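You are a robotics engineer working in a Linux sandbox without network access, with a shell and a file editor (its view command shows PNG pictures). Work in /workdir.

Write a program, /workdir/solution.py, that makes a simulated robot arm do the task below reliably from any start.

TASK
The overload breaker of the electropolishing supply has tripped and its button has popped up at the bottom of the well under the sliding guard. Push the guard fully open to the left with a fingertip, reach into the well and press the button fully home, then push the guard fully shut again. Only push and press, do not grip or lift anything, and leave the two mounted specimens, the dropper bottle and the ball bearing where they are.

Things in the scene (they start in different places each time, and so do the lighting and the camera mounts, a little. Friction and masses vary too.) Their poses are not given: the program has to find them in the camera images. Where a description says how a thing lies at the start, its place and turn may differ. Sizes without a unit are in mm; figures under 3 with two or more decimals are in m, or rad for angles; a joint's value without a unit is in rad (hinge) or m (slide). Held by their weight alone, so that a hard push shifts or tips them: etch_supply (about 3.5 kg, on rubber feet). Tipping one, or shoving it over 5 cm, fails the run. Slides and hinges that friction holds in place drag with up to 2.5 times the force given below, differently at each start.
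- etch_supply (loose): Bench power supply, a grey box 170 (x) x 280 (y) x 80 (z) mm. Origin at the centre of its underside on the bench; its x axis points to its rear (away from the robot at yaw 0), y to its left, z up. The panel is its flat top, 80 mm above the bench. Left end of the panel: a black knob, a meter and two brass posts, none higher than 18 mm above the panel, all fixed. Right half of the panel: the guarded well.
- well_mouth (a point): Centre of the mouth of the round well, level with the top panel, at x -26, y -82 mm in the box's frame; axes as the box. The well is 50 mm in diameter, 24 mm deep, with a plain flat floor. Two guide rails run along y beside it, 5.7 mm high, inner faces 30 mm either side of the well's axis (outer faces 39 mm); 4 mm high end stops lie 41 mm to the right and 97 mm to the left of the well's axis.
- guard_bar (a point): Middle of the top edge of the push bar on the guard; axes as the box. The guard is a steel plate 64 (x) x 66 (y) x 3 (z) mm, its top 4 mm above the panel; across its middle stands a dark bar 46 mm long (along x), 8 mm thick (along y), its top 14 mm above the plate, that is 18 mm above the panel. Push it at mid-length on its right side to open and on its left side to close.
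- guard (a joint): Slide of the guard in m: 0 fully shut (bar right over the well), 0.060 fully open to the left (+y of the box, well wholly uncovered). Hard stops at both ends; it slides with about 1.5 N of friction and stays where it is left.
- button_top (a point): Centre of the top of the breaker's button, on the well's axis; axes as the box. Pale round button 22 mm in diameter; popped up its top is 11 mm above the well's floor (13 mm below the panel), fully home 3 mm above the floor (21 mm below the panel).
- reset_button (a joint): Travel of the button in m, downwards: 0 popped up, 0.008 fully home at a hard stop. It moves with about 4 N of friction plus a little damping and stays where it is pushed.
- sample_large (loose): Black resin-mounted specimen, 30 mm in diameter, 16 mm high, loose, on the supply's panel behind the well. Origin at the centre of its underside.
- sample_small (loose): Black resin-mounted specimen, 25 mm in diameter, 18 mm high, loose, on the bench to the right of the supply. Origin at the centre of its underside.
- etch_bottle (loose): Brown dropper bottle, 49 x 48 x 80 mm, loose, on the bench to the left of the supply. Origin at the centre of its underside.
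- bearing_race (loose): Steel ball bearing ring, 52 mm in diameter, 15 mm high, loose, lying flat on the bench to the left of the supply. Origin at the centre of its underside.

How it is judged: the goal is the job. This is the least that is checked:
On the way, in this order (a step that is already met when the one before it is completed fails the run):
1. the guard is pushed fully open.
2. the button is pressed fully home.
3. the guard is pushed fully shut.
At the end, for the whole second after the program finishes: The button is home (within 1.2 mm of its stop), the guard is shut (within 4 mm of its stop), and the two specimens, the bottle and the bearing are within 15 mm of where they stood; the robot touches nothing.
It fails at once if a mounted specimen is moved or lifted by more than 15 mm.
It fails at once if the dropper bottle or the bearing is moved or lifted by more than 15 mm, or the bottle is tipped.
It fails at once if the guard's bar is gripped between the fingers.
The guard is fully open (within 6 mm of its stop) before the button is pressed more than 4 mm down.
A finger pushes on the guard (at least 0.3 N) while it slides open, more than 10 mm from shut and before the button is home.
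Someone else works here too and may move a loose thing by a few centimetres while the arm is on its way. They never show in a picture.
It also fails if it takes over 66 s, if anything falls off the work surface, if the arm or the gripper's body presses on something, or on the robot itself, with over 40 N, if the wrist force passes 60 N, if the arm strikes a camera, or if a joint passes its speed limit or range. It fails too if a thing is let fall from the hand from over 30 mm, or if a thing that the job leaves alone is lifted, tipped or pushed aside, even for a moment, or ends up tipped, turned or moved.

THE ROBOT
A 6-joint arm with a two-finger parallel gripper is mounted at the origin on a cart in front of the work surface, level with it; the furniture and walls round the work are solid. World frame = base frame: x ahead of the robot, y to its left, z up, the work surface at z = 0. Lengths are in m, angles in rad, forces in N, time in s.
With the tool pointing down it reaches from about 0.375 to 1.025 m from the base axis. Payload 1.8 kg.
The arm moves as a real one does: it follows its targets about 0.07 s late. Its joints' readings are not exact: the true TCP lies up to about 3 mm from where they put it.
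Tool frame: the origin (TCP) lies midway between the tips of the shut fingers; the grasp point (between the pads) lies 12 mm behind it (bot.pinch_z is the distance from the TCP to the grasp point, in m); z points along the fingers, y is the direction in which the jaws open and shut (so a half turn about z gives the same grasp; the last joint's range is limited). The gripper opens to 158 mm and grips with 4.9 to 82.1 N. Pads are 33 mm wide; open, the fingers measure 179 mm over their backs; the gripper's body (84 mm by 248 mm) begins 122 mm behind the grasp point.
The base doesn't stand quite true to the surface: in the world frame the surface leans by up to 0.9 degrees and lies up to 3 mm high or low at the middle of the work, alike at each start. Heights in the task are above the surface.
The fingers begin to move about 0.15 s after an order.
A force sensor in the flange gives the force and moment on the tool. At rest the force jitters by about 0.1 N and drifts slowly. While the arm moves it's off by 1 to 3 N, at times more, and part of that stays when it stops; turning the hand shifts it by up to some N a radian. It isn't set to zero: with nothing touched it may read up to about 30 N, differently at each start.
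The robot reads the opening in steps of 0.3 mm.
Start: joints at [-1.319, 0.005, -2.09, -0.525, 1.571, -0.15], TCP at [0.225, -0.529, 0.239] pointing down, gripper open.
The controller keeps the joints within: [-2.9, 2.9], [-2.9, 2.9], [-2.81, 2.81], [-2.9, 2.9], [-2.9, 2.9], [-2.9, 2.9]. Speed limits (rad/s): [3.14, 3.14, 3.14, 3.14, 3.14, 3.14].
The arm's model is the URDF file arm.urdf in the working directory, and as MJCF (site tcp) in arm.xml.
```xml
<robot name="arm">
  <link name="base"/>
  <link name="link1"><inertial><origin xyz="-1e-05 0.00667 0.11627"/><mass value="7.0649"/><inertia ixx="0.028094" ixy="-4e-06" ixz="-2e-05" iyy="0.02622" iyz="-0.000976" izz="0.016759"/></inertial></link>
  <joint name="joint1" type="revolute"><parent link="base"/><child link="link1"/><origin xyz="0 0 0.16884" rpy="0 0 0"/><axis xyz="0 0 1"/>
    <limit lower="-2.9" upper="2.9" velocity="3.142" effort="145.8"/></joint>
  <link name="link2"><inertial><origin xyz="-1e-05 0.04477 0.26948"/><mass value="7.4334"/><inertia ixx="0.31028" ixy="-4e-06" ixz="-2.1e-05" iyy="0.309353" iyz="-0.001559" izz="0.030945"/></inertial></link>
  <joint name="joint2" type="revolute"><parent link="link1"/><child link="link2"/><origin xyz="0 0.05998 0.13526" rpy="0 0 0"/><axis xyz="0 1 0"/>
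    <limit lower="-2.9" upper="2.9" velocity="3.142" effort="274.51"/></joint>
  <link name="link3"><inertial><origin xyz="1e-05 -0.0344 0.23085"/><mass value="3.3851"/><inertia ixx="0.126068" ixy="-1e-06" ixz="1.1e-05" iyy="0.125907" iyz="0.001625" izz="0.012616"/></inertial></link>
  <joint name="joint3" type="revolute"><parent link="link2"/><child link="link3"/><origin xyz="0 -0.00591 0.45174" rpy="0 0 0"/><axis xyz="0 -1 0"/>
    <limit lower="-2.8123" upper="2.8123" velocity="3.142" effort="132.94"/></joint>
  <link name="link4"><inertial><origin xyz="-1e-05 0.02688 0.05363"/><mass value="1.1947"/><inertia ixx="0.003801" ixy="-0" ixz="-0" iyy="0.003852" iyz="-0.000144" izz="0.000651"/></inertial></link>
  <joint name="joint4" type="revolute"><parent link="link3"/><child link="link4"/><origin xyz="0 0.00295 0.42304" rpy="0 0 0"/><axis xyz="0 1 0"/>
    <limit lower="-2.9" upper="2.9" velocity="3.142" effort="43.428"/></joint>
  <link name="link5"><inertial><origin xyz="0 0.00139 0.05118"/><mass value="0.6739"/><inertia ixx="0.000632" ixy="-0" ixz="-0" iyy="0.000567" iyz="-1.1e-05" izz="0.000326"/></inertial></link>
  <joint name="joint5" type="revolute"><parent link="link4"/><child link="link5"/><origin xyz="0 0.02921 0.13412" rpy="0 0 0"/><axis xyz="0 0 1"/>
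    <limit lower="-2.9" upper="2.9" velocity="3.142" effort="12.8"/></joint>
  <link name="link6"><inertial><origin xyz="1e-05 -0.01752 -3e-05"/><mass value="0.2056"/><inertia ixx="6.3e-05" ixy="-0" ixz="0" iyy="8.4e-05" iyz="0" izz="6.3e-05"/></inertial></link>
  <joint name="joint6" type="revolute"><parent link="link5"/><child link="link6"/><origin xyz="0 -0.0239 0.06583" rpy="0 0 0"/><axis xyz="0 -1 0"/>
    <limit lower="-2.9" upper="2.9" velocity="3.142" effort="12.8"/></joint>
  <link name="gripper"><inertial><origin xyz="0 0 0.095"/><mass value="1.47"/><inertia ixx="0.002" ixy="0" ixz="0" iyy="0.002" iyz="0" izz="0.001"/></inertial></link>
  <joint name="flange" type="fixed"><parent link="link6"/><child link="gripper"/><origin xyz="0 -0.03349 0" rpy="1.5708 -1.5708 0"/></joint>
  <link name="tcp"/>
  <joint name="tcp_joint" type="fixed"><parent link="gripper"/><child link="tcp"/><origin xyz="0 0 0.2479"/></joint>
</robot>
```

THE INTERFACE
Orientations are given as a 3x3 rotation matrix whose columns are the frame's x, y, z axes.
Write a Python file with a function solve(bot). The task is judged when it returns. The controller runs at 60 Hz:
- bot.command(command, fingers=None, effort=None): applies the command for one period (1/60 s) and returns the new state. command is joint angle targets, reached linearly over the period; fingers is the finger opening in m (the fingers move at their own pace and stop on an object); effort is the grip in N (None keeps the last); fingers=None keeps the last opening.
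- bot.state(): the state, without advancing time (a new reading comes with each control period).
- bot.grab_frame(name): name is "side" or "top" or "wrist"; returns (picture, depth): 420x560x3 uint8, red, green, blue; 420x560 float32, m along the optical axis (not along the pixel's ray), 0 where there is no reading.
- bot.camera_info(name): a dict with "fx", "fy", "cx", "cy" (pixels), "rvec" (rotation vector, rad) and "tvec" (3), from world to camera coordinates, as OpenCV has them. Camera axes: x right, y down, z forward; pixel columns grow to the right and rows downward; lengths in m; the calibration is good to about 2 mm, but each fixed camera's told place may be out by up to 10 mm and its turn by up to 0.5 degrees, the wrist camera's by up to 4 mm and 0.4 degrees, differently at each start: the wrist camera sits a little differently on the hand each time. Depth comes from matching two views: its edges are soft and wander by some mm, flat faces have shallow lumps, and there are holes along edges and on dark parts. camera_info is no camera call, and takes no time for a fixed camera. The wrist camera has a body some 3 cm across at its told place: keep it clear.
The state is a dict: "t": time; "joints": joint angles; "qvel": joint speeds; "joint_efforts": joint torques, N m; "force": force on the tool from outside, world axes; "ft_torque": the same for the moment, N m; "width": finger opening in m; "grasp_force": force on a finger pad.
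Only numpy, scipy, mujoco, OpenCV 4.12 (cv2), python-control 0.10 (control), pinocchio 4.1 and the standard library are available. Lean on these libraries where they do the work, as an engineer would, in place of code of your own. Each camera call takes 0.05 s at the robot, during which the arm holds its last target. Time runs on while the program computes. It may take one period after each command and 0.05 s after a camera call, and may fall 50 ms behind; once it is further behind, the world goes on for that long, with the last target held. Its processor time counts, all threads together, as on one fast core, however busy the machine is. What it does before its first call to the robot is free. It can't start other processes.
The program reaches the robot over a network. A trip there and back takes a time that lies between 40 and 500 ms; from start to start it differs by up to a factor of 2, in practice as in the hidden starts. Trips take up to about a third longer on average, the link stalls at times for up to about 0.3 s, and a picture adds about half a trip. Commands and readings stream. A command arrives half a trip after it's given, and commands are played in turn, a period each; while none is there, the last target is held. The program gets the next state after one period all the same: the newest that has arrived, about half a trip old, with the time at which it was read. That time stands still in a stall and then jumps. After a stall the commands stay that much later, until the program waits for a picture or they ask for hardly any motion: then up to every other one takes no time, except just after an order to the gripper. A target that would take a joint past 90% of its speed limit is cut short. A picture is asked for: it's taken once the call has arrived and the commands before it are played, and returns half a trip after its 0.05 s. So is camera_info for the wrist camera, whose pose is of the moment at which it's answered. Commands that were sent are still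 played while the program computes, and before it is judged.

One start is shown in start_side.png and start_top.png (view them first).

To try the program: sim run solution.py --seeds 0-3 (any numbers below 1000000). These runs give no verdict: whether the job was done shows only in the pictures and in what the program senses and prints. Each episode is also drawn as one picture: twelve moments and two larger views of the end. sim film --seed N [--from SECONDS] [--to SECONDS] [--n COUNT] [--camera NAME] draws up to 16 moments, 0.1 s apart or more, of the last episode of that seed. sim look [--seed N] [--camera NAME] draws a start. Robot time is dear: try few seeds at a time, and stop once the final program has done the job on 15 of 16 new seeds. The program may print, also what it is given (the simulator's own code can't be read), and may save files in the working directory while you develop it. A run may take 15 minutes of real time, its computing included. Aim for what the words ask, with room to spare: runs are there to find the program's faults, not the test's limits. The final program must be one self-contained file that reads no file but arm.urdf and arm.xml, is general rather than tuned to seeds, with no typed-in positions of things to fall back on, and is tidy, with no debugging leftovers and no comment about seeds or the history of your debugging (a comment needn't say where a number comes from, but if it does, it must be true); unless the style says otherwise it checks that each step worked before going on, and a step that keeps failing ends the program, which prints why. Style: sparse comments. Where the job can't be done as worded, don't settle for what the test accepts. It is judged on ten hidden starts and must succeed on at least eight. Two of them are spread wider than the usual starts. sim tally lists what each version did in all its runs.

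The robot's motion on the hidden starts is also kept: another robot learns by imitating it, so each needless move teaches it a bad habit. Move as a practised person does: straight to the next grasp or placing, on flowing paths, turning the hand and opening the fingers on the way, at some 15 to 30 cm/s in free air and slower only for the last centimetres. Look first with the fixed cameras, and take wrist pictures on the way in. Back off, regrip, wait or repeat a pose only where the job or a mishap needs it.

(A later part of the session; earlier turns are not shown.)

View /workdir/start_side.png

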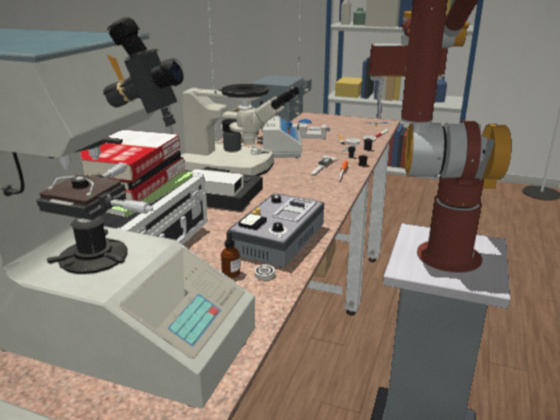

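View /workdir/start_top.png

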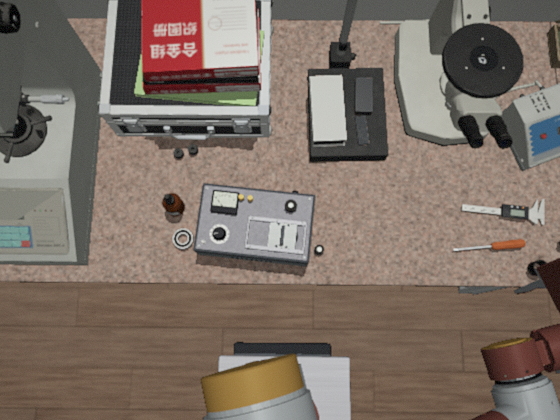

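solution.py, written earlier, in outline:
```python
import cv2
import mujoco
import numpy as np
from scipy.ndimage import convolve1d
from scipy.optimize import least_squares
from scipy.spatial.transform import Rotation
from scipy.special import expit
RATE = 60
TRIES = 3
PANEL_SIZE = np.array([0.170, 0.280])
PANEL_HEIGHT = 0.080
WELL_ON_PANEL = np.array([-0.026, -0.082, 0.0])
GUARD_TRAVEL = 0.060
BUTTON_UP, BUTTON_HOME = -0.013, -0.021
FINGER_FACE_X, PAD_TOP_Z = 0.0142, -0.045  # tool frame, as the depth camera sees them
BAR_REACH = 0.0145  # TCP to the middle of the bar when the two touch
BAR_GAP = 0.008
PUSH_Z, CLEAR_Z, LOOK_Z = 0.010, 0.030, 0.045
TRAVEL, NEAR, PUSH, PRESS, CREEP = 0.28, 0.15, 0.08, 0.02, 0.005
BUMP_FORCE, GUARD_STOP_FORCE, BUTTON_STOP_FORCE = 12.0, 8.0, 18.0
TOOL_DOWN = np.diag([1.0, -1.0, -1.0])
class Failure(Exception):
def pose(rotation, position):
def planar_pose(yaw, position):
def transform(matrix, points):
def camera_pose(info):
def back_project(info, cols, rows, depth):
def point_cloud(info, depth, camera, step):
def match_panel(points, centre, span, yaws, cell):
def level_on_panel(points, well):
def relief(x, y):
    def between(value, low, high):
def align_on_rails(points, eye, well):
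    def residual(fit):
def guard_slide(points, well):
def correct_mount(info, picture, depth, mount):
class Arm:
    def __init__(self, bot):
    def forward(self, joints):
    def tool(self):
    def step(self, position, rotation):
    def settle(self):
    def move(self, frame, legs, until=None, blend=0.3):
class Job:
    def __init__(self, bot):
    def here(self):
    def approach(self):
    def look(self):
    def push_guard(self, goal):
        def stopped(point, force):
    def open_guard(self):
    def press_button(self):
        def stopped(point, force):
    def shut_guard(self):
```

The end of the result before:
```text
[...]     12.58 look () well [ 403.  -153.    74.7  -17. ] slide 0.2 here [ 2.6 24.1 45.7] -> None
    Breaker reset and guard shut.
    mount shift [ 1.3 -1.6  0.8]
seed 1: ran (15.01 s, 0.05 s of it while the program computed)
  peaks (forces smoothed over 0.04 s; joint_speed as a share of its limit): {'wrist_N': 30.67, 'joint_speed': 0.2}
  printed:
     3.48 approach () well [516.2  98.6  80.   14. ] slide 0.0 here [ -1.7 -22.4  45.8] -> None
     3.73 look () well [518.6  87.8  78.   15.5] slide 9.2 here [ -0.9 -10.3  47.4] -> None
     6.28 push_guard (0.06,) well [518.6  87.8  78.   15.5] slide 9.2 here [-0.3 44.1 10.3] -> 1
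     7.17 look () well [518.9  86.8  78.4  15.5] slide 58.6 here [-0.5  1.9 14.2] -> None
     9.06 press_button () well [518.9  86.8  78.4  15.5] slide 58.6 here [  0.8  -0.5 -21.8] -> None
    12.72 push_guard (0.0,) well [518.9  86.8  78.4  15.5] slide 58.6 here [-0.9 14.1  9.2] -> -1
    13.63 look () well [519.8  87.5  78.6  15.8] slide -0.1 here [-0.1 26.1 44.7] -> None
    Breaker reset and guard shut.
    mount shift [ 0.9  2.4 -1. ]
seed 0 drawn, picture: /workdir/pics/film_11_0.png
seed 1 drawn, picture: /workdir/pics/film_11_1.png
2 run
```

```bash
cd /workdir; cat > dev/tr.py <<'E'
import sys,glob,pickle,time;sys.path.insert(0,'.')
from solution import *
np.set_printoptions(precision=1,suppress=True,linewidth=250)
class B:
    def state(s):return dict(joints=np.zeros(6),force=np.zeros(3))
A=Arm(B())
fs=sorted(glob.glob('dev/r_*'))[-int(sys.argv[1]):]
rows=[]
for f in fs:
    S,F,EV,lens,m0,m1=pickle.load(open(f,'rb'));r=[]
    for name,a,i,j,w,sl,f0 in EV:
        if name not in('push_guard','press_button'):continue
        wi=np.linalg.inv(w);seg=S[i:j+40]
        C=np.array([transform(wi,A.forward(q)[:3,3]) for q,s in seg])*1e3
        M=np.array([transform(wi,A.forward(s['joints'])[:3,3]) for q,s in seg])*1e3
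        Fo=np.array([wi[:3,:3]@(s['force']-f0) for q,s in seg])
        im=np.full((420,620,3),255,'u1');n=len(seg)
        for v in range(-30,31,5):cv2.line(im,(0,210-v*6),(620,210-v*6),(220,)*3 if v else (0,0,0))
        def pl(v,c):cv2.polylines(im,[np.c_[np.arange(n)*620/n,210-v*6].astype('i4')],False,c,1,cv2.LINE_AA)
        for k,c in enumerate([(0,0,255),(0,160,0),(255,0,0)]):pl(Fo[:,k],c)
        k=2 if name=='press_button' else 1
        e=-21 if k==2 else (45.5 if a[0] else 14.5)
        pl(np.clip((C[:,k]-e)*2,-34,34),(0,0,0));pl(np.clip((M[:,k]-e)*2,-34,34),(200,0,200));r.append(im)
        if len(sys.argv)>2:
            print(name,a)
            for t in range(max(0,j-i-45),min(n,j-i+24),3):print(t-(j-i),C[t],M[t],Fo[t])
    rows.append(np.hstack(r[:3]))
cv2.imwrite('dev/a.png',np.vstack(rows))
E
python3 dev/tr.py 1 v;python3 dev/tr.py 2
```

View /workdir/dev/a.png

View /workdir/pics/film_11_0.png

```text
push_guard (0.06,)
-45 [ 0.  45.1 10. ] [ 0.1 44.  10.2] [ 3.4 -3.7 -0.1]
-42 [ 0.  45.3 10. ] [ 0.  44.  10.2] [ 3.2 -3.6 -0.3]
-39 [ 0.  45.6 10. ] [ 0.  44.  10.2] [ 3.6 -4.2 -0.6]
-36 [ 0.  45.8 10. ] [-0.  44.  10.2] [ 4.  -4.6 -0.4]
-33 [ 0.  46.1 10. ] [-0.  44.  10.2] [ 4.3 -4.8 -0.6]
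-30 [-0.  46.3 10. ] [-0.1 44.  10.2] [ 4.8 -5.3 -0.7]
-27 [ 0.  46.6 10. ] [-0.1 44.1 10.2] [ 5.1 -5.9 -0.6]
-24 [ 0.  46.8 10. ] [-0.1 44.1 10.2] [ 5.3 -5.8 -0.9]
-21 [ 0.  47.1 10. ] [-0.1 44.1 10.2] [ 5.8 -6.1 -1.3]
-18 [ 0.  47.3 10. ] [-0.1 44.1 10.2] [ 5.8 -6.3 -1.2]
-15 [-0.  47.6 10. ] [-0.2 44.1 10.2] [ 6.  -7.  -1.5]
-12 [ 0.  47.8 10. ] [-0.2 44.1 10.2] [ 6.3 -6.9 -1.2]
-9 [ 0.  48.1 10. ] [-0.2 44.1 10.2] [ 6.8 -7.3 -1.9]
-6 [ 0.  48.3 10. ] [-0.2 44.1 10.2] [ 7.  -7.3 -1.9]
-3 [ 0.  48.6 10. ] [-0.2 44.1 10.3] [ 7.4 -7.7 -2.1]
0 [ 0.  48.7 10. ] [-0.3 44.1 10.3] [ 7.5 -8.4 -2.1]
3 [ 0.  48.7 10. ] [-0.3 44.2 10.3] [ 8.1 -8.4 -2.7]
6 [-0.  48.  10.1] [-0.3 44.2 10.3] [ 7.5 -8.8 -2.9]
9 [-0.  45.4 10.3] [-0.3 44.2 10.3] [ 7.3 -8.5 -3.1]
12 [-0.  40.5 10.8] [-0.3 44.2 10.3] [ 8.1 -8.9 -3. ]
15 [-0.  33.8 11.5] [-0.3 44.2 10.3] [ 8.2 -8.3 -2.9]
18 [-0.  26.4 12.3] [-0.6 44.1 10.3] [ 5.2 -4.6 -0.7]
21 [-0.  19.  13.1] [-1.3 44.   9.9] [1.1 0.8 1.8]
press_button ()
-45 [ -0.   -0.  -20.3] [  0.7  -0.5 -18.8] [-5.1  1.5  8.5]
-42 [ -0.    0.  -20.5] [  0.7  -0.5 -18.9] [-5.6  1.3  8.8]
-39 [  0.   -0.  -20.8] [  0.7  -0.5 -19.2] [-5.3  1.4  8.7]
-36 [  0.   0. -21.] [  0.7  -0.5 -19.4] [-5.3  1.3  8.3]
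-33 [  0.   -0.  -21.3] [  0.7  -0.5 -19.7] [-5.4  1.6  8.3]
-30 [  0.    0.  -21.5] [  0.7  -0.5 -19.9] [-5.5  1.2  8.3]
-27 [ -0.    0.  -21.8] [  0.7  -0.5 -20.1] [-5.3  1.7  8.5]
-24 [ -0.   0. -22.] [  0.7  -0.5 -20.4] [-5.7  1.8  8.5]
-21 [  0.    0.  -22.3] [  0.7  -0.5 -20.7] [-5.6  1.6  8.3]
-18 [ -0.    0.  -22.5] [  0.7  -0.5 -21. ] [-5.4  1.6  8.1]
-15 [ -0.    0.  -22.8] [  0.7  -0.5 -21.2] [-5.6  1.3  8.7]
-12 [ -0.  -0. -23.] [  0.7  -0.5 -21.5] [-5.5  1.5  8.7]
-9 [ -0.    0.  -23.3] [  0.7  -0.5 -21.7] [-6.9  2.  10.5]
-6 [  0.    0.  -23.5] [  0.7  -0.5 -21.7] [-7.9  2.1 12.4]
-3 [  0.   -0.  -23.8] [  0.7  -0.5 -21.8] [-10.5   3.   16.4]
0 [ -0.   0. -24.] [  0.8  -0.5 -21.8] [-12.5   3.8  19.5]
3 [  0.   -0.  -23.9] [  0.8  -0.5 -21.8] [-14.3   3.8  22.5]
6 [  0.   -0.  -23.2] [  0.8  -0.6 -21.9] [-16.4   4.2  26.1]
9 [  0.   -0.  -20.6] [  0.8  -0.6 -21.9] [-16.6   4.4  26.4]
12 [  0.1  -0.1 -15.7] [  0.8  -0.6 -21.9] [-16.7   4.6  26.3]
15 [ 0.2 -0.1 -9. ] [  0.8  -0.5 -21.8] [-10.8   3.3  16.6]
18 [ 0.3 -0.2 -1.5] [ -0.9  -0.6 -21. ] [ 1.1 -1.7 -1.7]
21 [ 0.4 -0.3  6. ] [ -4.1   0.1 -17.6] [-2.  -0.7 -2.4]
push_guard (0.0,)
-45 [ 0.  14.1 10. ] [-1.1 14.7  9.2] [-2.4  2.3  1.2]
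-42 [-0.  13.9 10. ] [-1.1 14.4  9.2] [-2.4  2.2  1.1]
-39 [-0.  13.6 10. ] [-1.1 14.2  9.2] [-2.6  2.5  0.6]
-36 [-0.  13.4 10. ] [-1.  14.2  9.2] [-2.9  2.8  0.7]
-33 [ 0.  13.1 10. ] [-1.  14.2  9.2] [-3.9  3.9  1.3]
-30 [ 0.  12.9 10. ] [-1.  14.1  9.2] [-4.5  4.3  2. ]
-27 [-0.  12.6 10. ] [-1.  14.1  9.2] [-4.7  4.8  2.1]
-24 [ 0.  12.4 10. ] [-1.  14.1  9.2] [-5.1  4.9  2.7]
-21 [-0.  12.1 10. ] [-1.  14.1  9.2] [-5.3  5.4  2.9]
-18 [-0.  11.9 10. ] [-1.  14.1  9.2] [-6.   5.6  3.6]
-15 [ 0.  11.6 10. ] [-1.  14.1  9.2] [-6.3  6.3  4.1]
-12 [-0.  11.4 10. ] [-1.  14.1  9.2] [-6.3  6.5  4.1]
-9 [-0.  11.1 10. ] [-1.  14.1  9.2] [-6.5  7.2  4.3]
-6 [-0.  10.9 10. ] [-0.9 14.1  9.2] [-6.9  7.5  4.8]
-3 [ 0.  10.6 10. ] [-0.9 14.1  9.2] [-7.   7.8  5.3]
0 [-0.  10.5 10. ] [-0.9 14.1  9.2] [-7.7  8.2  6. ]
3 [-0.  10.5 10. ] [-0.9 14.1  9.2] [-7.3  8.7  5.2]
6 [-0.  10.8 10.2] [-0.9 14.1  9.2] [-7.6  9.   5.9]
9 [-0.  12.1 10.7] [-0.9 14.1  9.2] [-7.8  8.9  6.4]
12 [-0.  14.5 11.8] [-0.9 14.1  9.2] [-7.8  8.9  6. ]
15 [-0.  17.5 14.2] [-0.9 14.1  9.2] [-6.6  8.7  6.1]
18 [-0.  20.4 18.3] [-0.9 14.1  9.2] [-5.1  7.7  5.5]
21 [-0.  22.9 24.1] [-1.2 14.2  9.5] [ 2.5  4.  -3.9]
```

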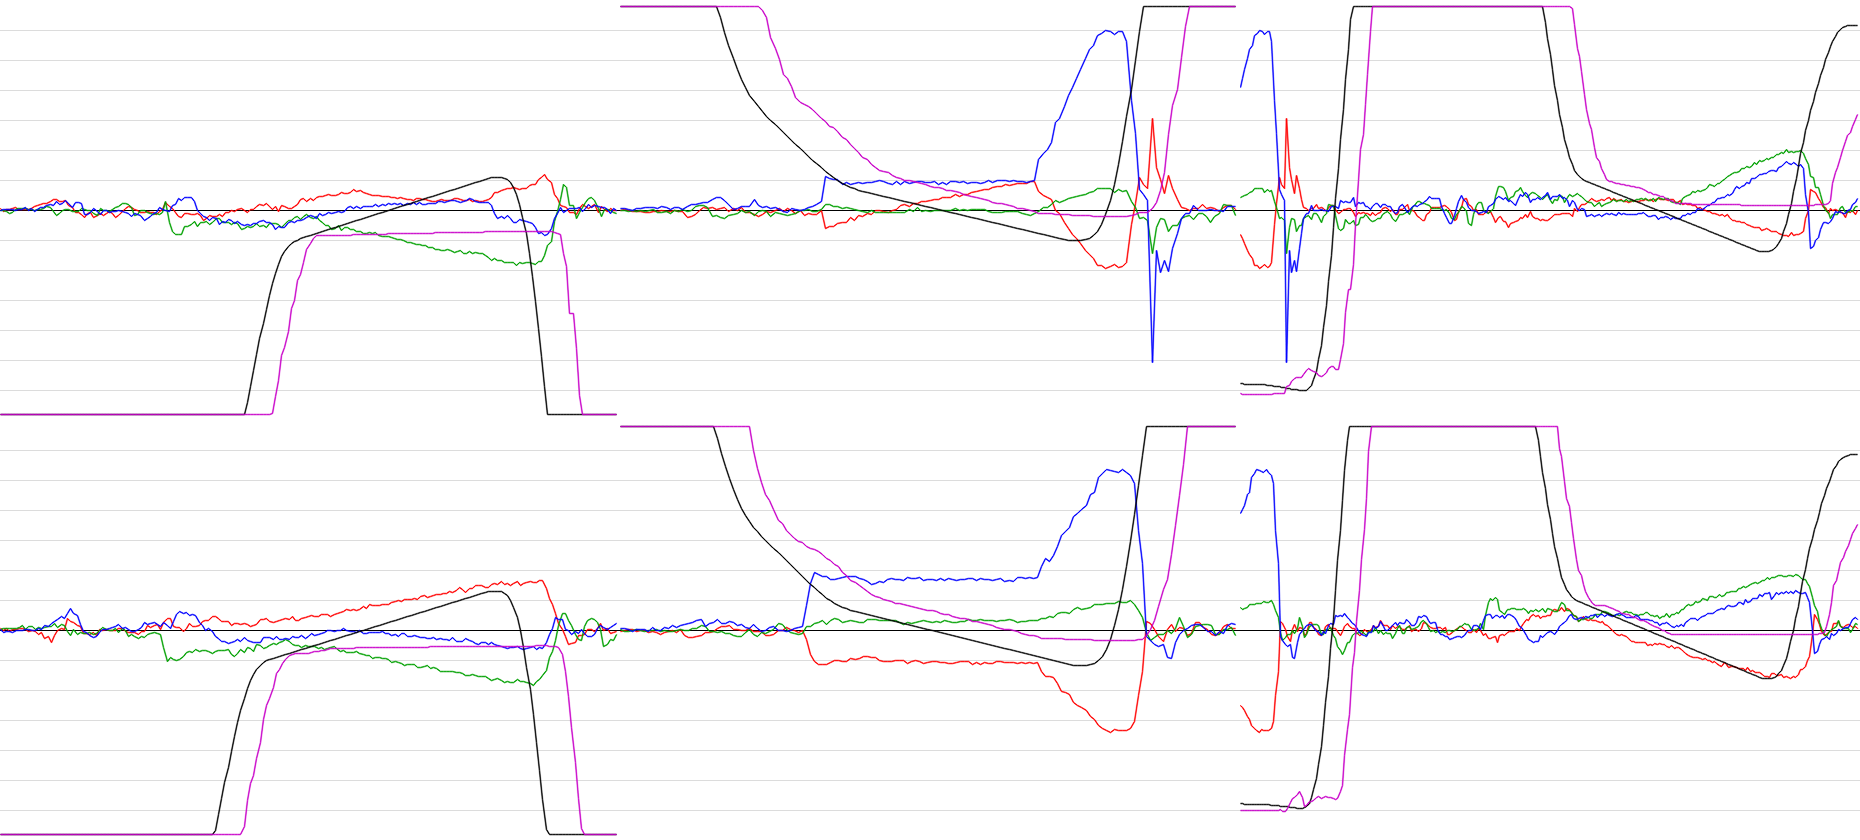

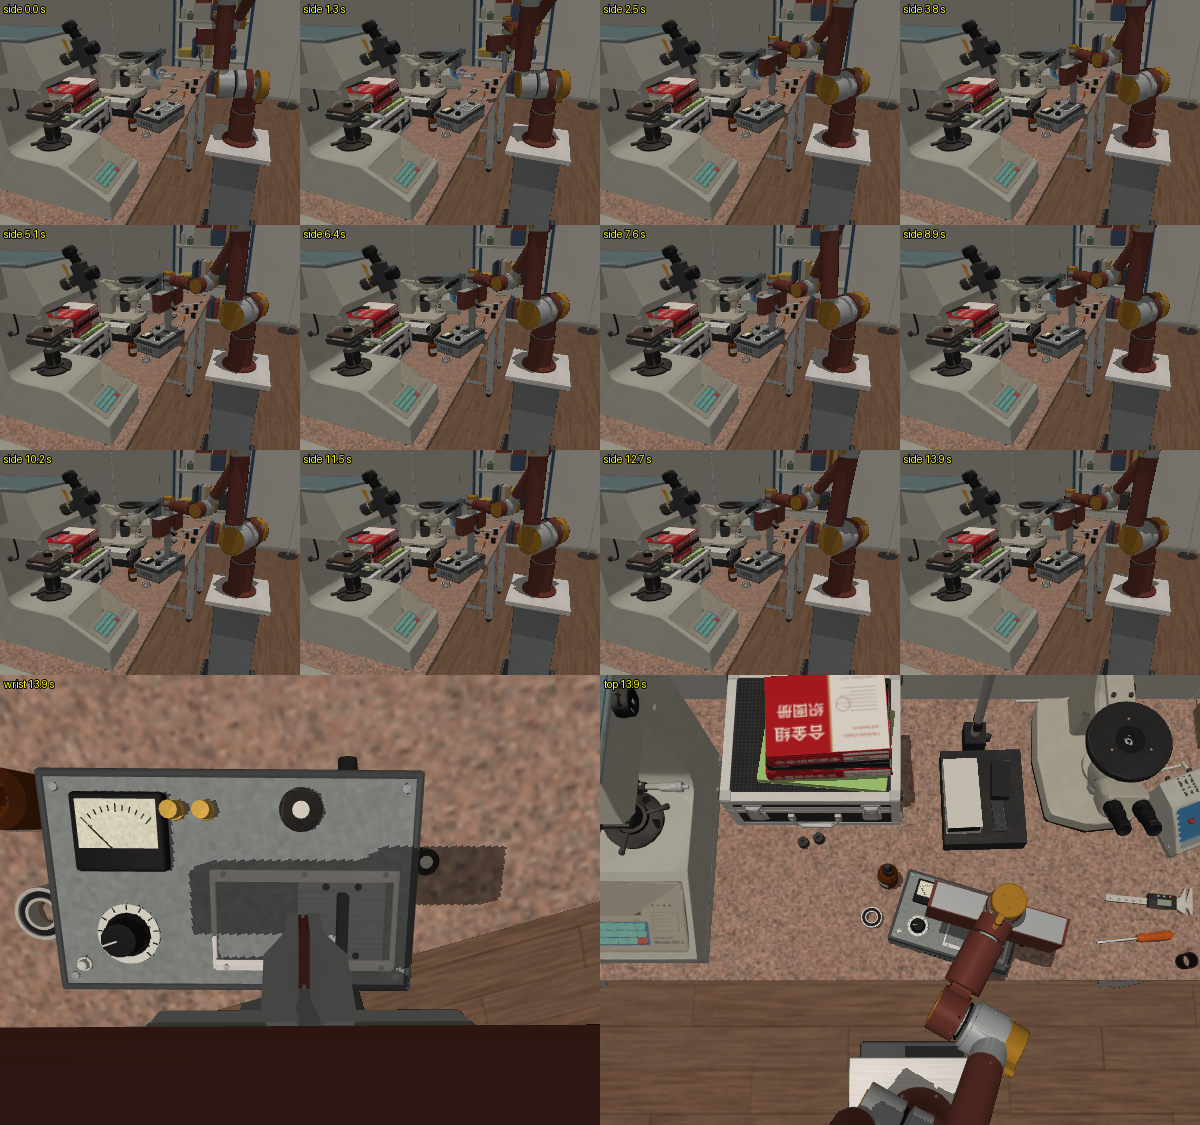

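```bash
cd /workdir; cat > dev/tk.py <<'E'
import sys,glob,pickle,time;sys.path.insert(0,'.')
from solution import *
np.set_printoptions(precision=1,suppress=True,linewidth=250)
class B:
    def state(s):return dict(joints=np.zeros(6),force=np.zeros(3))
A=Arm(B())
for f in sorted(glob.glob('dev/r_*'))[-int(sys.argv[1]):]:
    S,F,EV,lens,m0,m1=pickle.load(open(f,'rb'))
    e=[e for e in EV if e[0]=='press_button'][0];wi=np.linalg.inv(e[4])
    for t in range(e[2]-20,e[3]+125,3):
        q,s=S[t];print(t,'%.3f'%s['t'],transform(wi,A.forward(q)[:3,3])*1e3,transform(wi,A.forward(s['joints'])[:3,3])*1e3,wi[:3,:3]@(s['force']-e[6]),(s['joints']-S[t-11][0])*1e3)
    print()
E
python3 dev/tk.py 2
```

```text
318 5.883 [-0.3 12.4 13.5] [-3.  38.   9.5] [-0.6 -0.1  0.5] [ -8.6  -2.   -2.1   6.9   7.  -14.5]
321 5.925 [-0.3  6.5 14.1] [-3.  31.2 10. ] [ 0.  -1.3  0.6] [ -7.   -1.3  -2.    6.5   5.5 -12.1]
324 5.983 [-0.3  2.9 14.5] [-2.2 23.2 11.3] [-0.1  1.   1.2] [ -8.8  -1.6  -1.    6.4   6.6 -14.2]
327 6.017 [-0.3  1.4 14.6] [-2.  18.2 12. ] [-0.6 -0.7  0.8] [-2.6 -0.9 -1.3  4.6  5.7 -7.8]
330 6.075 [-0.3  1.1 14.7] [-1.6 11.3 12.8] [-0.5 -0.9  0.2] [-2.4 -0.5 -0.9  4.2  5.5 -6.9]
333 6.125 [-0.3  1.1 14.7] [-1.2  7.5 13.4] [-0.3 -1.4  0.2] [ 1.1 -0.2 -1.   2.7  5.4 -2.7]
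336 6.183 [-0.3  1.1 14.7] [-0.8  5.2 13.9] [-0.  -0.9  0.7] [ 3.2 -0.  -1.   1.4  4.8  0.1]
339 6.383 [-0.3  1.1 14.7] [-0.8  3.  14.1] [ 0.  -0.   0.2] [ 2.   0.  -0.8  1.   2.4  0.4]
342 6.433 [-0.3  1.1 14.6] [-0.7  2.6 14.2] [-0.2 -0.3  0.3] [ 1.7  0.  -0.6  0.9  1.9  0.5]
345 6.483 [-0.3  1.  14. ] [-0.7  2.3 14.3] [-0.3 -0.1  0.3] [ 1.2  0.  -0.4  0.9  1.5  0.4]
348 6.533 [-0.2  0.8 12.2] [-0.7  2.  14.3] [-0.2 -0.4  0.5] [ 0.9  0.  -0.3  0.9  1.2  0.3]
351 6.583 [-0.1  0.5  9.2] [-0.7  1.8 14.3] [-0.2 -0.   0.5] [ 0.5  0.  -0.3  0.9  1.   0.2]
354 6.625 [-0.   0.2  5.5] [-0.7  1.6 14.3] [-1.2 -0.2  0.6] [ 0.2 -0.4 -0.2  1.5  0.7 -0. ]
357 6.683 [-0.   0.   1.5] [ 1.1  1.  13.6] [-0.1  0.8  1.1] [ 0.2  2.6  0.7 -4.7  1.  -0.4]
360 6.733 [-0.   0.  -2.4] [ 3.6 -0.4 11.9] [ 0.5 -1.2  1.8] [ -0.4   6.7   2.7 -11.7   0.5  -0.4]
363 6.775 [-0.   0.  -6.2] [ 4.5 -1.1  9.1] [ 0.3 -1.4  1.5] [ -0.4   6.9   3.9 -12.1   0.1  -0.1]
366 6.833 [-0.   0.  -9.3] [ 3.7 -1.   3.5] [-0.1 -0.6  0.3] [ -0.3  10.7   2.7 -14.2   0.3   0.2]
369 6.875 [ -0.    0.  -11.4] [ 3.  -0.9 -0.4] [-0.4 -0.3  0.6] [ -0.2   8.9   2.9 -10.4   0.4   0.2]
372 6.925 [ -0.    0.  -12.8] [ 2.8 -0.8 -4.4] [-0.8 -0.1  0.4] [-0.4  8.5  3.1 -8.7  0.5 -0. ]
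375 6.975 [ -0.    0.  -13.8] [ 2.7 -0.9 -7.6] [-0.2 -0.4  0.4] [-0.6  6.8  3.5 -6.3  0.4 -0.2]
378 7.025 [ -0.    0.  -14.8] [  2.2  -0.8 -10.1] [ 0.2 -0.9 -0.5] [-0.6  4.6  3.3 -3.6  0.5 -0.4]
381 7.083 [ -0.    0.  -15.8] [  1.6  -0.6 -12. ] [-0.1 -0.2 -0.1] [-0.6  3.5  2.5 -2.4  0.5 -0.6]
384 7.117 [ -0.    0.  -16.8] [  1.5  -0.7 -12.7] [-0.7 -0.2  0.6] [-0.6  1.3  2.5 -0.5 -0.  -0.8]
387 7.175 [ -0.    0.  -17.8] [  1.6  -0.7 -13.6] [-3.   1.   5.6] [-0.7  1.6  2.  -2.3  0.1 -0.8]
390 7.225 [ -0.    0.  -18.6] [  1.6  -0.7 -14.5] [-2.3  0.6  5.1] [-0.6  1.1  1.6 -3.  -0.1 -1. ]
393 7.275 [ -0.    0.  -19.1] [  1.6  -0.8 -15.5] [-1.3  0.3  4.3] [-0.8  1.3  1.4 -3.4  0.2 -1.1]
396 7.333 [ -0.    0.  -19.4] [  1.6  -0.8 -16.7] [-1.  -0.2  4.4] [-0.8  1.9  1.2 -4.2  0.2 -1.3]
399 7.383 [  0.    0.  -19.7] [  1.6  -0.8 -17.5] [-0.1 -0.5  4.7] [-0.9  1.6  1.3 -3.8  0.3 -1.5]
402 7.417 [ -0.   0. -20.] [  1.6  -0.8 -17.9] [-0.4 -0.5  4.4] [-0.9  0.5  1.5 -2.3  0.4 -1.6]
405 7.475 [ -0.    0.  -20.2] [  1.6  -0.8 -18.4] [ 0.7 -0.3  4.3] [-1.   0.5  1.5 -2.4  0.4 -1.2]
408 7.525 [ -0.    0.  -20.5] [  1.6  -0.8 -18.7] [ 1.1 -0.2  4.6] [-1.   0.4  1.5 -2.3  0.4 -1. ]
411 7.575 [  0.   -0.  -20.7] [  1.6  -0.8 -18.9] [ 1.3 -0.   4.6] [-1.   0.3  1.4 -2.4  0.4 -0.8]
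414 7.625 [ -0.   0. -21.] [  1.6  -0.8 -19.1] [ 1.7 -0.1  4.2] [-1.   0.3  1.4 -2.5  0.4 -0.6]
417 7.675 [ -0.    0.  -21.2] [  1.6  -0.8 -19.4] [ 2.1 -0.1  4.7] [-1.1  0.3  1.3 -2.5  0.5 -0.5]
420 7.733 [  0.    0.  -21.5] [  1.6  -0.8 -19.7] [2.6 0.1 4.7] [-1.1  0.5  1.3 -2.8  0.5 -0.4]
423 7.775 [ -0.    0.  -21.7] [  1.5  -0.8 -19.9] [3.  0.  4.6] [-1.1  0.4  1.3 -2.6  0.6 -0.3]
426 7.833 [ -0.   0. -22.] [  1.5  -0.8 -20.2] [ 3.4 -0.3  4.9] [-1.2  0.6  1.3 -2.8  0.6 -0.3]
429 7.867 [  0.    0.  -22.2] [  1.5  -0.8 -20.4] [ 3.9 -0.3  4.8] [-1.2  0.3  1.3 -2.5  0.6 -0.3]
432 7.925 [  0.    0.  -22.5] [  1.5  -0.8 -20.7] [ 4.3 -0.2  4.9] [-1.2  0.5  1.3 -2.7  0.7 -0.2]
435 7.975 [ -0.   -0.  -22.7] [  1.5  -0.8 -21. ] [ 4.5 -0.8  4.6] [-1.3  0.5  1.3 -2.7  0.7 -0.2]
438 8.033 [  0.   0. -23.] [  1.5  -0.8 -21.3] [ 3.1 -0.3  8.5] [-1.3  0.7  1.2 -3.   0.7 -0.1]
441 8.075 [ -0.    0.  -23.2] [  1.6  -0.8 -21.3] [ 1.7  0.9 11.2] [-1.2  0.   1.  -2.9  0.5 -0.1]
444 8.133 [ -0.    0.  -23.5] [  1.6  -0.8 -21.4] [-2.   1.5 17.3] [-1.2 -0.4  0.8 -3.4  0.5 -0.1]
447 8.183 [  0.    0.  -23.5] [  1.7  -0.8 -21.4] [-4.7  2.2 21.9] [-1.1 -0.9  0.6 -3.6  0.3 -0.1]
450 8.233 [  0.   -0.  -23.4] [  1.7  -0.9 -21.5] [-7.4  3.  26.7] [-1.1 -1.5  0.4 -3.8  0.3 -0.1]
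453 8.275 [  0.   -0.  -22.2] [  1.7  -0.9 -21.5] [-9.2  3.5 29.4] [-1.  -2.1  0.2 -3.7  0.2 -0.1]
456 8.333 [  0.1  -0.1 -18.8] [  1.7  -0.9 -21.5] [-9.1  2.9 29.2] [-1.1 -3.1  0.3 -2.7  0.3 -0.2]
459 8.375 [  0.3  -0.1 -13.2] [  1.7  -0.9 -21.5] [-8.7  3.2 28.1] [-1.1 -3.1  0.3 -2.7  0.3 -0.2]
462 8.433 [ 0.5 -0.2 -6.1] [  0.8  -0.8 -21.2] [ 5.4 -1.4  3.5] [-1.9 -5.4  0.9  3.8  0.9 -0.1]
465 8.483 [ 0.7 -0.4  1.4] [ -4.9  -0.2 -20.9] [ 15.3  -7.2 -25.4] [ -2.  -12.5  -2.5  20.1  -2.4   0.5]
468 8.525 [ 0.9 -0.5  8.9] [ -7.3   0.5 -17.9] [ 2.7 -1.6 -8.4] [ -1.6 -14.4  -3.8  27.2  -3.    0.2]
471 8.575 [ 1.1 -0.6 16.3] [ -7.6   0.6 -11. ] [ 1.7 -2.5 -3.9] [ -1.3 -17.4  -3.7  30.6  -3.2   0.4]
474 8.625 [ 1.3 -0.4 23.5] [-6.7  1.3 -3.1] [-0.2 -1.  -0.5] [ -0.3 -18.5  -3.6  30.   -1.5   0.7]
477 8.675 [ 1.4  1.  29.5] [-6.   1.   4.1] [ 0.9 -0.6 -0. ] [ -0.3 -16.   -3.8  25.6  -1.6   1. ]
480 8.725 [ 1.5  4.7 33.2] [-6.5  0.7 10.5] [ 0.2 -1.  -0. ] [ -0.4 -13.8  -4.4  24.4  -2.6   1.3]
483 8.783 [ 1.4 10.7 34.7] [-5.9  1.4 18.7] [0.8 0.8 0.6] [  0.8 -15.8  -4.1  25.5  -1.4   2. ]
486 8.825 [ 1.3 17.9 35. ] [-5.   1.2 24. ] [-0.6 -3.2  0.3] [ 1.7 -8.5 -6.  13.3 -3.9  5.6]
489 8.883 [ 1.1 25.4 35. ] [-3.6  5.9 28.7] [ 0.  -1.7  1.3] [ 7.5 -4.9 -7.2  5.4 -2.5 12.6]
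492 8.917 [ 1.  32.9 35. ] [-3.7  9.9 29.7] [-0.4 -1.8  2. ] [ 6.6  1.2 -9.  -2.4 -2.7 11.9]
495 8.983 [ 0.8 40.4 35. ] [-4.1 19.5 29.9] [-0.6 -1.3  1.1] [13.6  2.5 -9.3 -2.3 -2.5 18.4]
498 9.025 [ 0.6 47.9 35. ] [-4.2 25.8 29.9] [-0.5 -1.1  0.5] [11.4  3.6 -8.5 -2.1 -2.7 15.8]
501 9.083 [ 0.5 55.3 35. ] [-3.8 34.1 30.2] [-0.9 -1.8  1. ] [14.4  4.1 -7.4 -2.3 -3.2 18.6]
504 9.133 [ 0.3 62.8 35. ] [-3.8 41.6 30.3] [ 0.2 -0.7  1. ] [14.8  4.5 -6.9 -2.5 -3.3 18.6]
507 9.175 [ 0.2 69.9 34.6] [-4.1 47.8 30.1] [-0.2 -0.8  0.6] [12.1  5.  -6.8 -2.5 -3.7 15.9]
510 9.225 [ 0.1 75.6 32.9] [-4.3 55.2 30. ] [-0.7 -1.4 -0.4] [12.2  5.4 -6.8 -2.6 -3.8 15.9]
513 9.283 [ 0.  78.9 29.3] [-4.7 63.9 29.9] [ 0.4 -0.5  0.5] [14.9  5.3 -7.1 -2.8 -3.3 18.3]
516 9.333 [ 0.  80.1 24.6] [-5.3 70.8 29.7] [-0.   0.4  0.5] [13.3  5.1 -7.7 -2.7 -2.7 15.9]
519 9.383 [-0.  80.2 19.9] [-4.6 76.3 28.7] [-1.3  1.4  0.9] [ 9.8  7.6 -7.8 -6.8 -1.4 10.8]
522 9.425 [-0.  80.1 15.9] [-2.4 78.5 27.2] [-0.8  1.   1.6] [  3.9   9.7  -5.9 -10.9  -1.2   4.4]
525 9.450 [-0.  79.7 12.8] [-0.9 78.8 26. ] [0.5 0.2 2. ] [-0.5  3.8 -2.2 -4.1 -1.8  0.2]
528 9.525 [-0.  78.7 10.9] [-0.1 79.1 19.5] [0.6 0.  0.5] [ -0.9  11.3  -2.5 -12.5  -2.1   0.3]
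531 9.575 [-0.  77.1 10.1] [-2.3 78.9 14.6] [ 0.  -0.5 -2.2] [-1.7  8.  -2.2 -2.4 -2.4  0.2]
534 9.625 [-0.  75.1 10. ] [-2.8 79.1 13.2] [-1.5 -0.7  0.2] [-0.8 -0.8 -1.   7.2 -2.9  0.4]
537 9.683 [ 0.  72.7 10. ] [ 0.5 79.6 12.9] [1.7 0.3 1.7] [ 0.5 -1.9  1.7  3.3 -0.2  1.6]
540 9.725 [ 0.  69.6 10. ] [ 0.5 78.4 11.4] [ 0.5 -2.6 -0.1] [ 2.2 -1.5  2.1  3.2 -2.4  3.8]
543 9.783 [ 0. 66. 10.] [-0.9 78.9  9.5] [-0.7  1.2 -0.7] [5.2 0.1 0.2 2.8 0.4 2.4]
546 9.825 [ 0.  62.1 10. ] [-1.2 76.8  9.2] [-0.2 -0.4 -0.4] [ 6.2  0.4 -0.2  2.4 -0.8  3. ]
549 9.875 [ 0.  58.1 10. ] [-0.5 74.8  9.6] [-1.2  0.3  1.1] [6.6 0.5 0.4 1.4 0.7 3.1]
552 9.925 [ 0.  54.1 10. ] [-0.4 73.2  9.5] [-1.1  3.8  2.2] [7.7 0.9 0.3 0.9 4.4 3. ]
555 9.967 [ 0.  50.1 10. ] [-0.3 69.5  9.5] [-2.9  1.5  1.4] [8.6 1.1 0.5 0.8 3.3 4.5]
558 10.025 [ 0.  46.1 10. ] [-0.2 64.6  9.3] [-1.9  3.1  0.7] [6.2 1.7 0.5 0.5 3.7 3. ]
561 10.083 [ 0.  42.1 10. ] [-0.2 59.6  9.3] [-1.3  3.1  2.3] [3.7 1.7 0.3 0.3 3.7 1.3]
564 10.133 [ 0.  38.1 10. ] [-0.1 55.1  9.2] [-0.2  2.7  1.3] [2.8 2.1 0.4 0.1 3.6 1.1]
567 10.183 [ 0.  34.2 10. ] [-0.1 50.5  9.2] [-1.4  2.4  2.1] [2.1 2.  0.3 0.  2.6 1. ]
570 10.225 [ 0.  30.2 10. ] [-0.1 46.8  9.2] [-1.8  2.2  2.4] [ 3.   2.1  0.3 -0.   2.3  2.4]

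372 6.700 [-0.1 12.7 13.4] [-3.7 40.9  8.4] [-2.4  1.7 -0.4] [ -2.8  -1.1  -4.5   4.6   7.2 -10.9]
375 6.750 [-0.1  6.7 14.1] [-4.5 32.4  8.5] [-0.8 -1.5 -0.8] [ -4.1  -0.4  -4.8   5.4   4.3 -10.4]
378 6.800 [-0.   2.9 14.4] [-2.8 25.6 10.2] [ 0.1  1.7 -1.4] [-3.4 -0.3 -3.2  3.9  6.1 -9.8]
381 6.850 [-0.   1.3 14.6] [-1.3 17.7 12.2] [ 0.3  1.4 -0.1] [-3.3 -0.6 -1.4  2.6  5.5 -8.9]
384 6.900 [-0.   1.  14.6] [-0.7  9.3 13.4] [ 0.3 -2.3 -0.2] [-3.7 -0.3 -0.2  1.7  1.9 -6.4]
387 6.958 [-0.   1.  14.6] [-0.3  4.2 14.1] [-0.1 -0.7  0.8] [-2.9 -0.1  0.1  1.2  1.6 -3.7]
390 7.008 [-0.   1.  14.6] [-0.3  2.6 14.3] [ 0.2 -0.8  0.5] [-0.4 -0.1 -0.4  0.6  2.1 -0.6]
393 7.208 [-0.   1.  14.6] [-0.5  1.7 14.2] [-0.1 -0.3  0.2] [ 0.3 -0.  -0.7  0.4  1.3 -0. ]
396 7.250 [-0.   0.9 14.6] [-0.6  1.7 14.2] [-0.3  0.1  0.1] [ 0.5 -0.  -0.9  0.4  1.1  0.2]
399 7.300 [-0.   0.9 13.9] [-0.6  1.6 14.1] [-0.3 -0.  -0.3] [ 0.4  0.  -0.9  0.5  0.9  0.1]
402 7.350 [-0.   0.7 12.2] [-0.6  1.5 14.2] [-0.7 -0.3 -0. ] [ 0.4 -0.  -0.7  0.5  0.7  0.1]
405 7.408 [-0.   0.4  9.2] [-0.2  1.3 14.5] [-0.1 -0.3  0.7] [ 0.2 -0.1 -0.3  0.3  0.6 -0. ]
408 7.458 [-0.   0.2  5.4] [-0.3  1.1 14.4] [-0.9 -0.1  1. ] [ 0.  -0.3 -0.2  0.7  0.3 -0.2]
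411 7.508 [-0.   0.   1.5] [ 1.   0.8 13.5] [-1.1  0.2  1.6] [ 0.2  1.6  0.5 -3.3  0.6 -0.4]
414 7.550 [-0.   0.  -2.5] [ 2.8 -0.  11.9] [-0.4 -0.2  1.1] [ 0.   3.4  2.3 -6.7  0.4 -0.4]
417 7.608 [-0.   0.  -6.3] [ 4.2 -1.1  8. ] [ 0.6 -0.3  1. ] [ -0.4   7.6   3.3 -12.6   0.1  -0.2]
420 7.650 [-0.   0.  -9.3] [ 3.7 -0.9  3.8] [ 0.1 -1.   1.2] [ -0.1   7.4   3.1 -11.2   0.4   0. ]
423 7.700 [ -0.    0.  -11.5] [ 2.2 -0.5 -1.8] [-0.1 -0.4  0.4] [ -0.    9.    1.4 -10.7   0.5   0.1]
426 7.758 [ -0.    0.  -12.8] [ 0.4 -0.4 -7.5] [-0.2 -1.1  0.2] [ -0.3  10.8  -0.2 -10.   -0.1  -0. ]
429 7.800 [ -0.    0.  -13.9] [ -0.2  -0.3 -10.2] [-1.  -0.2  0.4] [-0.4  7.3 -0.2 -5.4 -0.3 -0.2]
432 7.850 [ -0.    0.  -14.9] [  0.   -0.1 -12.1] [-0.1  0.9 -0.1] [-0.3  5.3  0.3 -3.5  0.2 -0.3]
435 7.908 [ -0.    0.  -15.9] [  0.3  -0.5 -13.4] [-0.1 -0.6  0.2] [-0.5  4.3  0.5 -3.2 -0.2 -0.3]
438 7.958 [ -0.    0.  -16.9] [  0.6  -0.4 -14.1] [-1.6  0.6  4.1] [-0.4  3.4  0.7 -3.2 -0.1 -0.4]
441 8.008 [ -0.    0.  -17.8] [  0.6  -0.5 -14.5] [-5.8  1.2  9.3] [-0.3  1.9  0.3 -3.2 -0.4 -0.5]
444 8.050 [ -0.    0.  -18.6] [  0.6  -0.5 -15.2] [-5.5  1.7  8.5] [-0.3  1.3  0.3 -2.7 -0.4 -0.5]
447 8.100 [ -0.    0.  -19.1] [  0.6  -0.5 -16.2] [-5.3  1.3  8.8] [-0.6  1.2  0.2 -2.7  0.1 -0.6]
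450 8.150 [ -0.    0.  -19.5] [  0.6  -0.5 -17. ] [-4.9  1.4  8.8] [-0.3  0.8  0.3 -2.4 -0.3 -0.6]
453 8.200 [  0.   -0.  -19.7] [  0.6  -0.5 -17.8] [-4.4  1.7  8.1] [-0.6  0.5  0.4 -1.8  0.1 -0.7]
456 8.250 [ -0.   0. -20.] [  0.6  -0.5 -18.3] [-5.1  1.5  8.1] [-0.5 -0.   0.5 -1.2 -0.1 -0.7]
459 8.308 [ -0.    0.  -20.2] [  0.6  -0.5 -18.7] [-5.2  1.6  8.7] [-0.6 -0.4  0.5 -0.9  0.1 -0.8]
462 8.358 [  0.   -0.  -20.5] [  0.7  -0.5 -18.9] [-5.2  1.   8.3] [-0.6 -0.5  0.6 -0.7  0.  -0.8]
465 8.400 [  0.   -0.  -20.7] [  0.7  -0.5 -19.1] [-5.1  1.3  8.6] [-0.6 -0.7  0.6 -0.5  0.1 -0.9]
468 8.458 [  0.  -0. -21.] [  0.7  -0.5 -19.4] [-5.5  1.4  8.4] [-0.6 -0.6  0.5 -0.6  0.1 -0.9]
471 8.508 [  0.   -0.  -21.2] [  0.7  -0.5 -19.6] [-5.4  1.3  8.6] [-0.6 -0.6  0.5 -0.6  0.1 -0.9]
474 8.558 [ -0.    0.  -21.5] [  0.7  -0.5 -19.9] [-5.5  1.2  8.4] [-0.6 -0.6  0.5 -0.6  0.1 -1. ]
477 8.592 [  0.    0.  -21.7] [  0.7  -0.5 -20. ] [-5.3  1.5  8.4] [-0.7 -0.9  0.6 -0.4  0.2 -1. ]
480 8.650 [ -0.   0. -22.] [  0.7  -0.5 -20.3] [-5.4  1.6  8.3] [-0.7 -0.8  0.6 -0.5  0.2 -1.1]
483 8.700 [  0.    0.  -22.2] [  0.7  -0.5 -20.6] [-5.6  1.6  8.4] [-0.7 -0.7  0.6 -0.5  0.2 -1.1]
486 8.758 [ -0.    0.  -22.5] [  0.7  -0.5 -20.9] [-5.2  1.5  8.6] [-0.7 -0.6  0.5 -0.6  0.3 -1.1]
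489 8.800 [  0.   -0.  -22.7] [  0.7  -0.5 -21.1] [-5.5  1.7  8.1] [-0.7 -0.7  0.6 -0.5  0.3 -1.2]
492 8.858 [ -0.  -0. -23.] [  0.7  -0.5 -21.4] [-5.6  1.5  8.6] [-0.8 -0.6  0.5 -0.6  0.3 -1.2]
495 8.900 [  0.   -0.  -23.2] [  0.7  -0.5 -21.6] [-5.4  1.6  8.8] [-0.8 -0.7  0.6 -0.5  0.4 -1.2]
498 8.958 [  0.   -0.  -23.5] [  0.7  -0.5 -21.7] [-7.8  2.3 11.4] [-0.8 -1.   0.5 -0.5  0.3 -1.3]
501 9.008 [ -0.    0.  -23.7] [  0.7  -0.5 -21.7] [-10.3   2.9  15.8] [-0.6 -1.5  0.4 -0.5  0.1 -1.3]
504 9.058 [ -0.  -0. -24.] [  0.8  -0.5 -21.8] [-12.2   3.4  18.9] [-0.7 -2.   0.3 -0.6  0.1 -1.4]
507 9.092 [  0.  -0. -24.] [  0.8  -0.5 -21.8] [-13.3   3.7  20.8] [-0.6 -2.5  0.2 -0.3  0.  -1.4]
510 9.158 [  0.   -0.  -23.6] [  0.8  -0.6 -21.9] [-16.    4.2  25.4] [-0.6 -3.   0.  -0.6 -0.  -1.4]
513 9.208 [  0.   -0.  -21.8] [  0.9  -0.6 -21.9] [-17.    4.5  26.6] [-0.6 -3.6 -0.  -0.3 -0.1 -1.5]
516 9.258 [  0.1  -0.1 -17.6] [  0.8  -0.6 -21.9] [-16.8   4.6  26.7] [-0.6 -4.1  0.   0.3 -0.  -1.5]
519 9.300 [  0.2  -0.1 -11.3] [  0.8  -0.6 -21.9] [-15.2   4.3  24.4] [-0.6 -4.  -0.   0.2 -0.  -1.5]
522 9.358 [ 0.3 -0.2 -4. ] [  0.   -0.5 -21.4] [ 1.5 -0.4 -1.1] [-1.3 -4.9  0.4  4.7  0.6 -1.5]
525 9.408 [ 0.4 -0.2  3.5] [ -3.3  -0.4 -19.1] [-1.1 -0.8 -2.8] [-1.8 -9.9 -1.7 14.6 -1.1 -1.4]
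528 9.450 [ 0.5 -0.3 10.9] [ -4.4   0.5 -14.7] [ 0.9 -0.6 -4.7] [ -0.3 -10.6  -3.   16.4  -1.7  -1.2]
531 9.500 [ 0.6 -0.4 18.4] [-3.   0.6 -7.2] [ 0.2  0.7 -0.2] [ -0.6 -10.5  -2.1  14.3   0.2  -1. ]
534 9.550 [ 0.6  0.1 25.4] [-1.9  0.2  0.1] [1.3 0.6 0.9] [-0.6 -8.4 -1.7  9.8  0.1 -0.7]
537 9.600 [ 0.7  2.1 30.8] [-2.3  0.5  6.7] [ 0.2  1.  -0.3] [ 0.1 -6.6 -2.1  9.   0.  -0.4]
540 9.658 [ 0.7  6.5 33.8] [-2.5  0.5 15. ] [-0.6 -0.8 -0.3] [ 0.2 -9.4 -1.8 12.8 -0.4 -0.2]
543 9.708 [ 0.6 13.  34.9] [-1.6  0.5 22.5] [0.2 0.4 1.1] [ 0.5 -8.2 -1.8  9.  -0.4 -0.1]
546 9.758 [ 0.6 20.3 35. ] [-0.6  0.4 28.6] [-0.2 -2.7  2.2] [ 0.2 -5.3 -2.5  2.  -1.9  2.6]
549 9.808 [ 0.5 27.8 35. ] [-0.1  4.  32.1] [ 0.6 -3.4  2.7] [ 2.  -1.7 -3.5 -3.8 -1.8  7.5]
552 9.858 [ 0.4 35.3 35. ] [-0.4 11.4 32.9] [ 0.3 -1.   1. ] [ 5.2  0.7 -4.7 -5.8 -0.5 10.5]
555 9.900 [ 0.4 42.8 35. ] [-1.  17.8 32.6] [-0.9 -0.4 -0.4] [ 4.3  2.2 -4.4 -4.7 -0.7  9.3]
558 9.950 [ 0.3 50.3 35. ] [-0.7 25.4 32.9] [-0.2 -0.9 -1.1] [ 5.1  2.6 -2.8 -3.1 -1.1  9.6]
561 10.008 [ 0.2 57.7 35. ] [ 0.4 34.7 33.9] [ 0.7 -0.3  0.8] [ 9.   2.  -1.2 -3.  -1.  12.3]
564 10.050 [ 0.2 65.2 35. ] [ 0.7 41.4 34.4] [ 1.6 -0.1  1.4] [ 7.7  1.9 -0.3 -2.7 -1.1 10.2]
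567 10.100 [ 0.1 72.1 34.4] [ 0.7 49.3 34.5] [ 0.7 -0.5 -0. ] [ 8.7  1.6  0.2 -1.8 -1.4 10.4]
570 10.150 [ 0.  77.3 32.3] [ 0.8 57.2 34.8] [ 0.3 -0.6  1.2] [ 9.6  1.3  0.7 -1.3 -1.4 10.6]
573 10.208 [ 0.  80.1 28.4] [ 1.  66.5 35.1] [ 0.1 -0.6  1.2] [12.6  1.1  1.1 -1.4 -0.6 12.7]
576 10.258 [ 0.  81.  23.6] [ 0.7 73.8 34.8] [0.8 0.6 1.3] [11.7  1.3  1.1 -1.   0.4 10.7]
579 10.300 [-0.  81.1 19.1] [ 0.7 78.2 34.3] [0.1 0.4 1.2] [ 7.9  0.2  0.9 -0.8  0.3  5.8]
582 10.358 [-0.  81.  15.2] [ 2.  81.6 31.2] [1.2 1.5 2.5] [ 5.9  3.1  0.2 -8.4  0.7  3. ]
585 10.408 [-0.  80.5 12.3] [ 1.5 81.6 25.8] [ 0.5 -0.3  1.2] [  2.6   5.2  -0.8 -10.3  -0.6   0.6]
588 10.458 [-0.  79.3 10.6] [-0.  81.5 19.5] [ 0.4 -0.2  0.1] [ 1.2  6.4 -2.  -8.5 -0.7  0. ]
591 10.508 [-0.  77.6 10.1] [-1.2 81.7 14.3] [ 0.4 -0.5 -1. ] [ 1.2  6.6 -2.6 -6.2 -0.5 -0.1]
594 10.558 [-0.  75.5 10. ] [-1.6 81.6 11. ] [-0.3 -0.3 -1.5] [ 1.5  5.6 -2.3 -3.7 -0.6  0.2]
597 10.608 [-0. 73. 10.] [-1.4 81.5  9.4] [ 0.6  0.6 -1.1] [ 2.3  3.4 -1.4 -0.9 -0.1  0.6]
600 10.650 [-0.  69.9 10. ] [-1.1 80.5  9.2] [-0.1  0.9 -0.4] [ 3.   1.3 -0.6  1.1 -0.  -0.4]
603 10.708 [-0.  66.2 10. ] [-0.2 77.6  9.8] [ 0.1 -0.   0.7] [ 1.5  0.3  0.2  0.7 -0.5 -2.2]
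606 10.758 [-0.  62.2 10. ] [ 0.3 74.9 10.1] [-0.   1.1  0.1] [ 0.3  0.2  0.6 -0.  -0.  -3.6]
609 10.800 [-0.  58.2 10. ] [ 0.4 73.6 10. ] [-1.3  4.7  2.6] [-0.1  0.3  0.5  0.2  5.4 -3.5]
612 10.858 [-0.  54.2 10. ] [ 0.4 69.6 10. ] [-1.1  5.5  2.5] [-1.7  0.2  0.5  0.4  6.1 -5.7]
615 10.908 [-0.  50.2 10. ] [ 0.4 64.5 10. ] [-0.8  3.   2.3] [-3.5  0.3  0.5  0.3  4.7 -6.2]
618 10.958 [-0.  46.2 10. ] [ 0.4 60.1 10.1] [-0.3  3.5  2.6] [-4.4  0.2  0.4  0.3  5.2 -6.4]
621 10.992 [-0.  42.3 10. ] [ 0.4 57.5 10.1] [0.3 3.4 1.6] [-2.2  0.1  0.4  0.3  5.7 -4. ]
624 11.050 [-0.  38.3 10. ] [ 0.4 52.  10.1] [ 1.   3.5 -0. ] [-4.4  0.1  0.4  0.2  4.7 -5.6]
627 11.108 [-0.  34.3 10. ] [ 0.4 46.8 10.2] [ 2.2  3.3 -1.7] [-6.4 -0.1  0.3  0.1  4.  -7. ]
```

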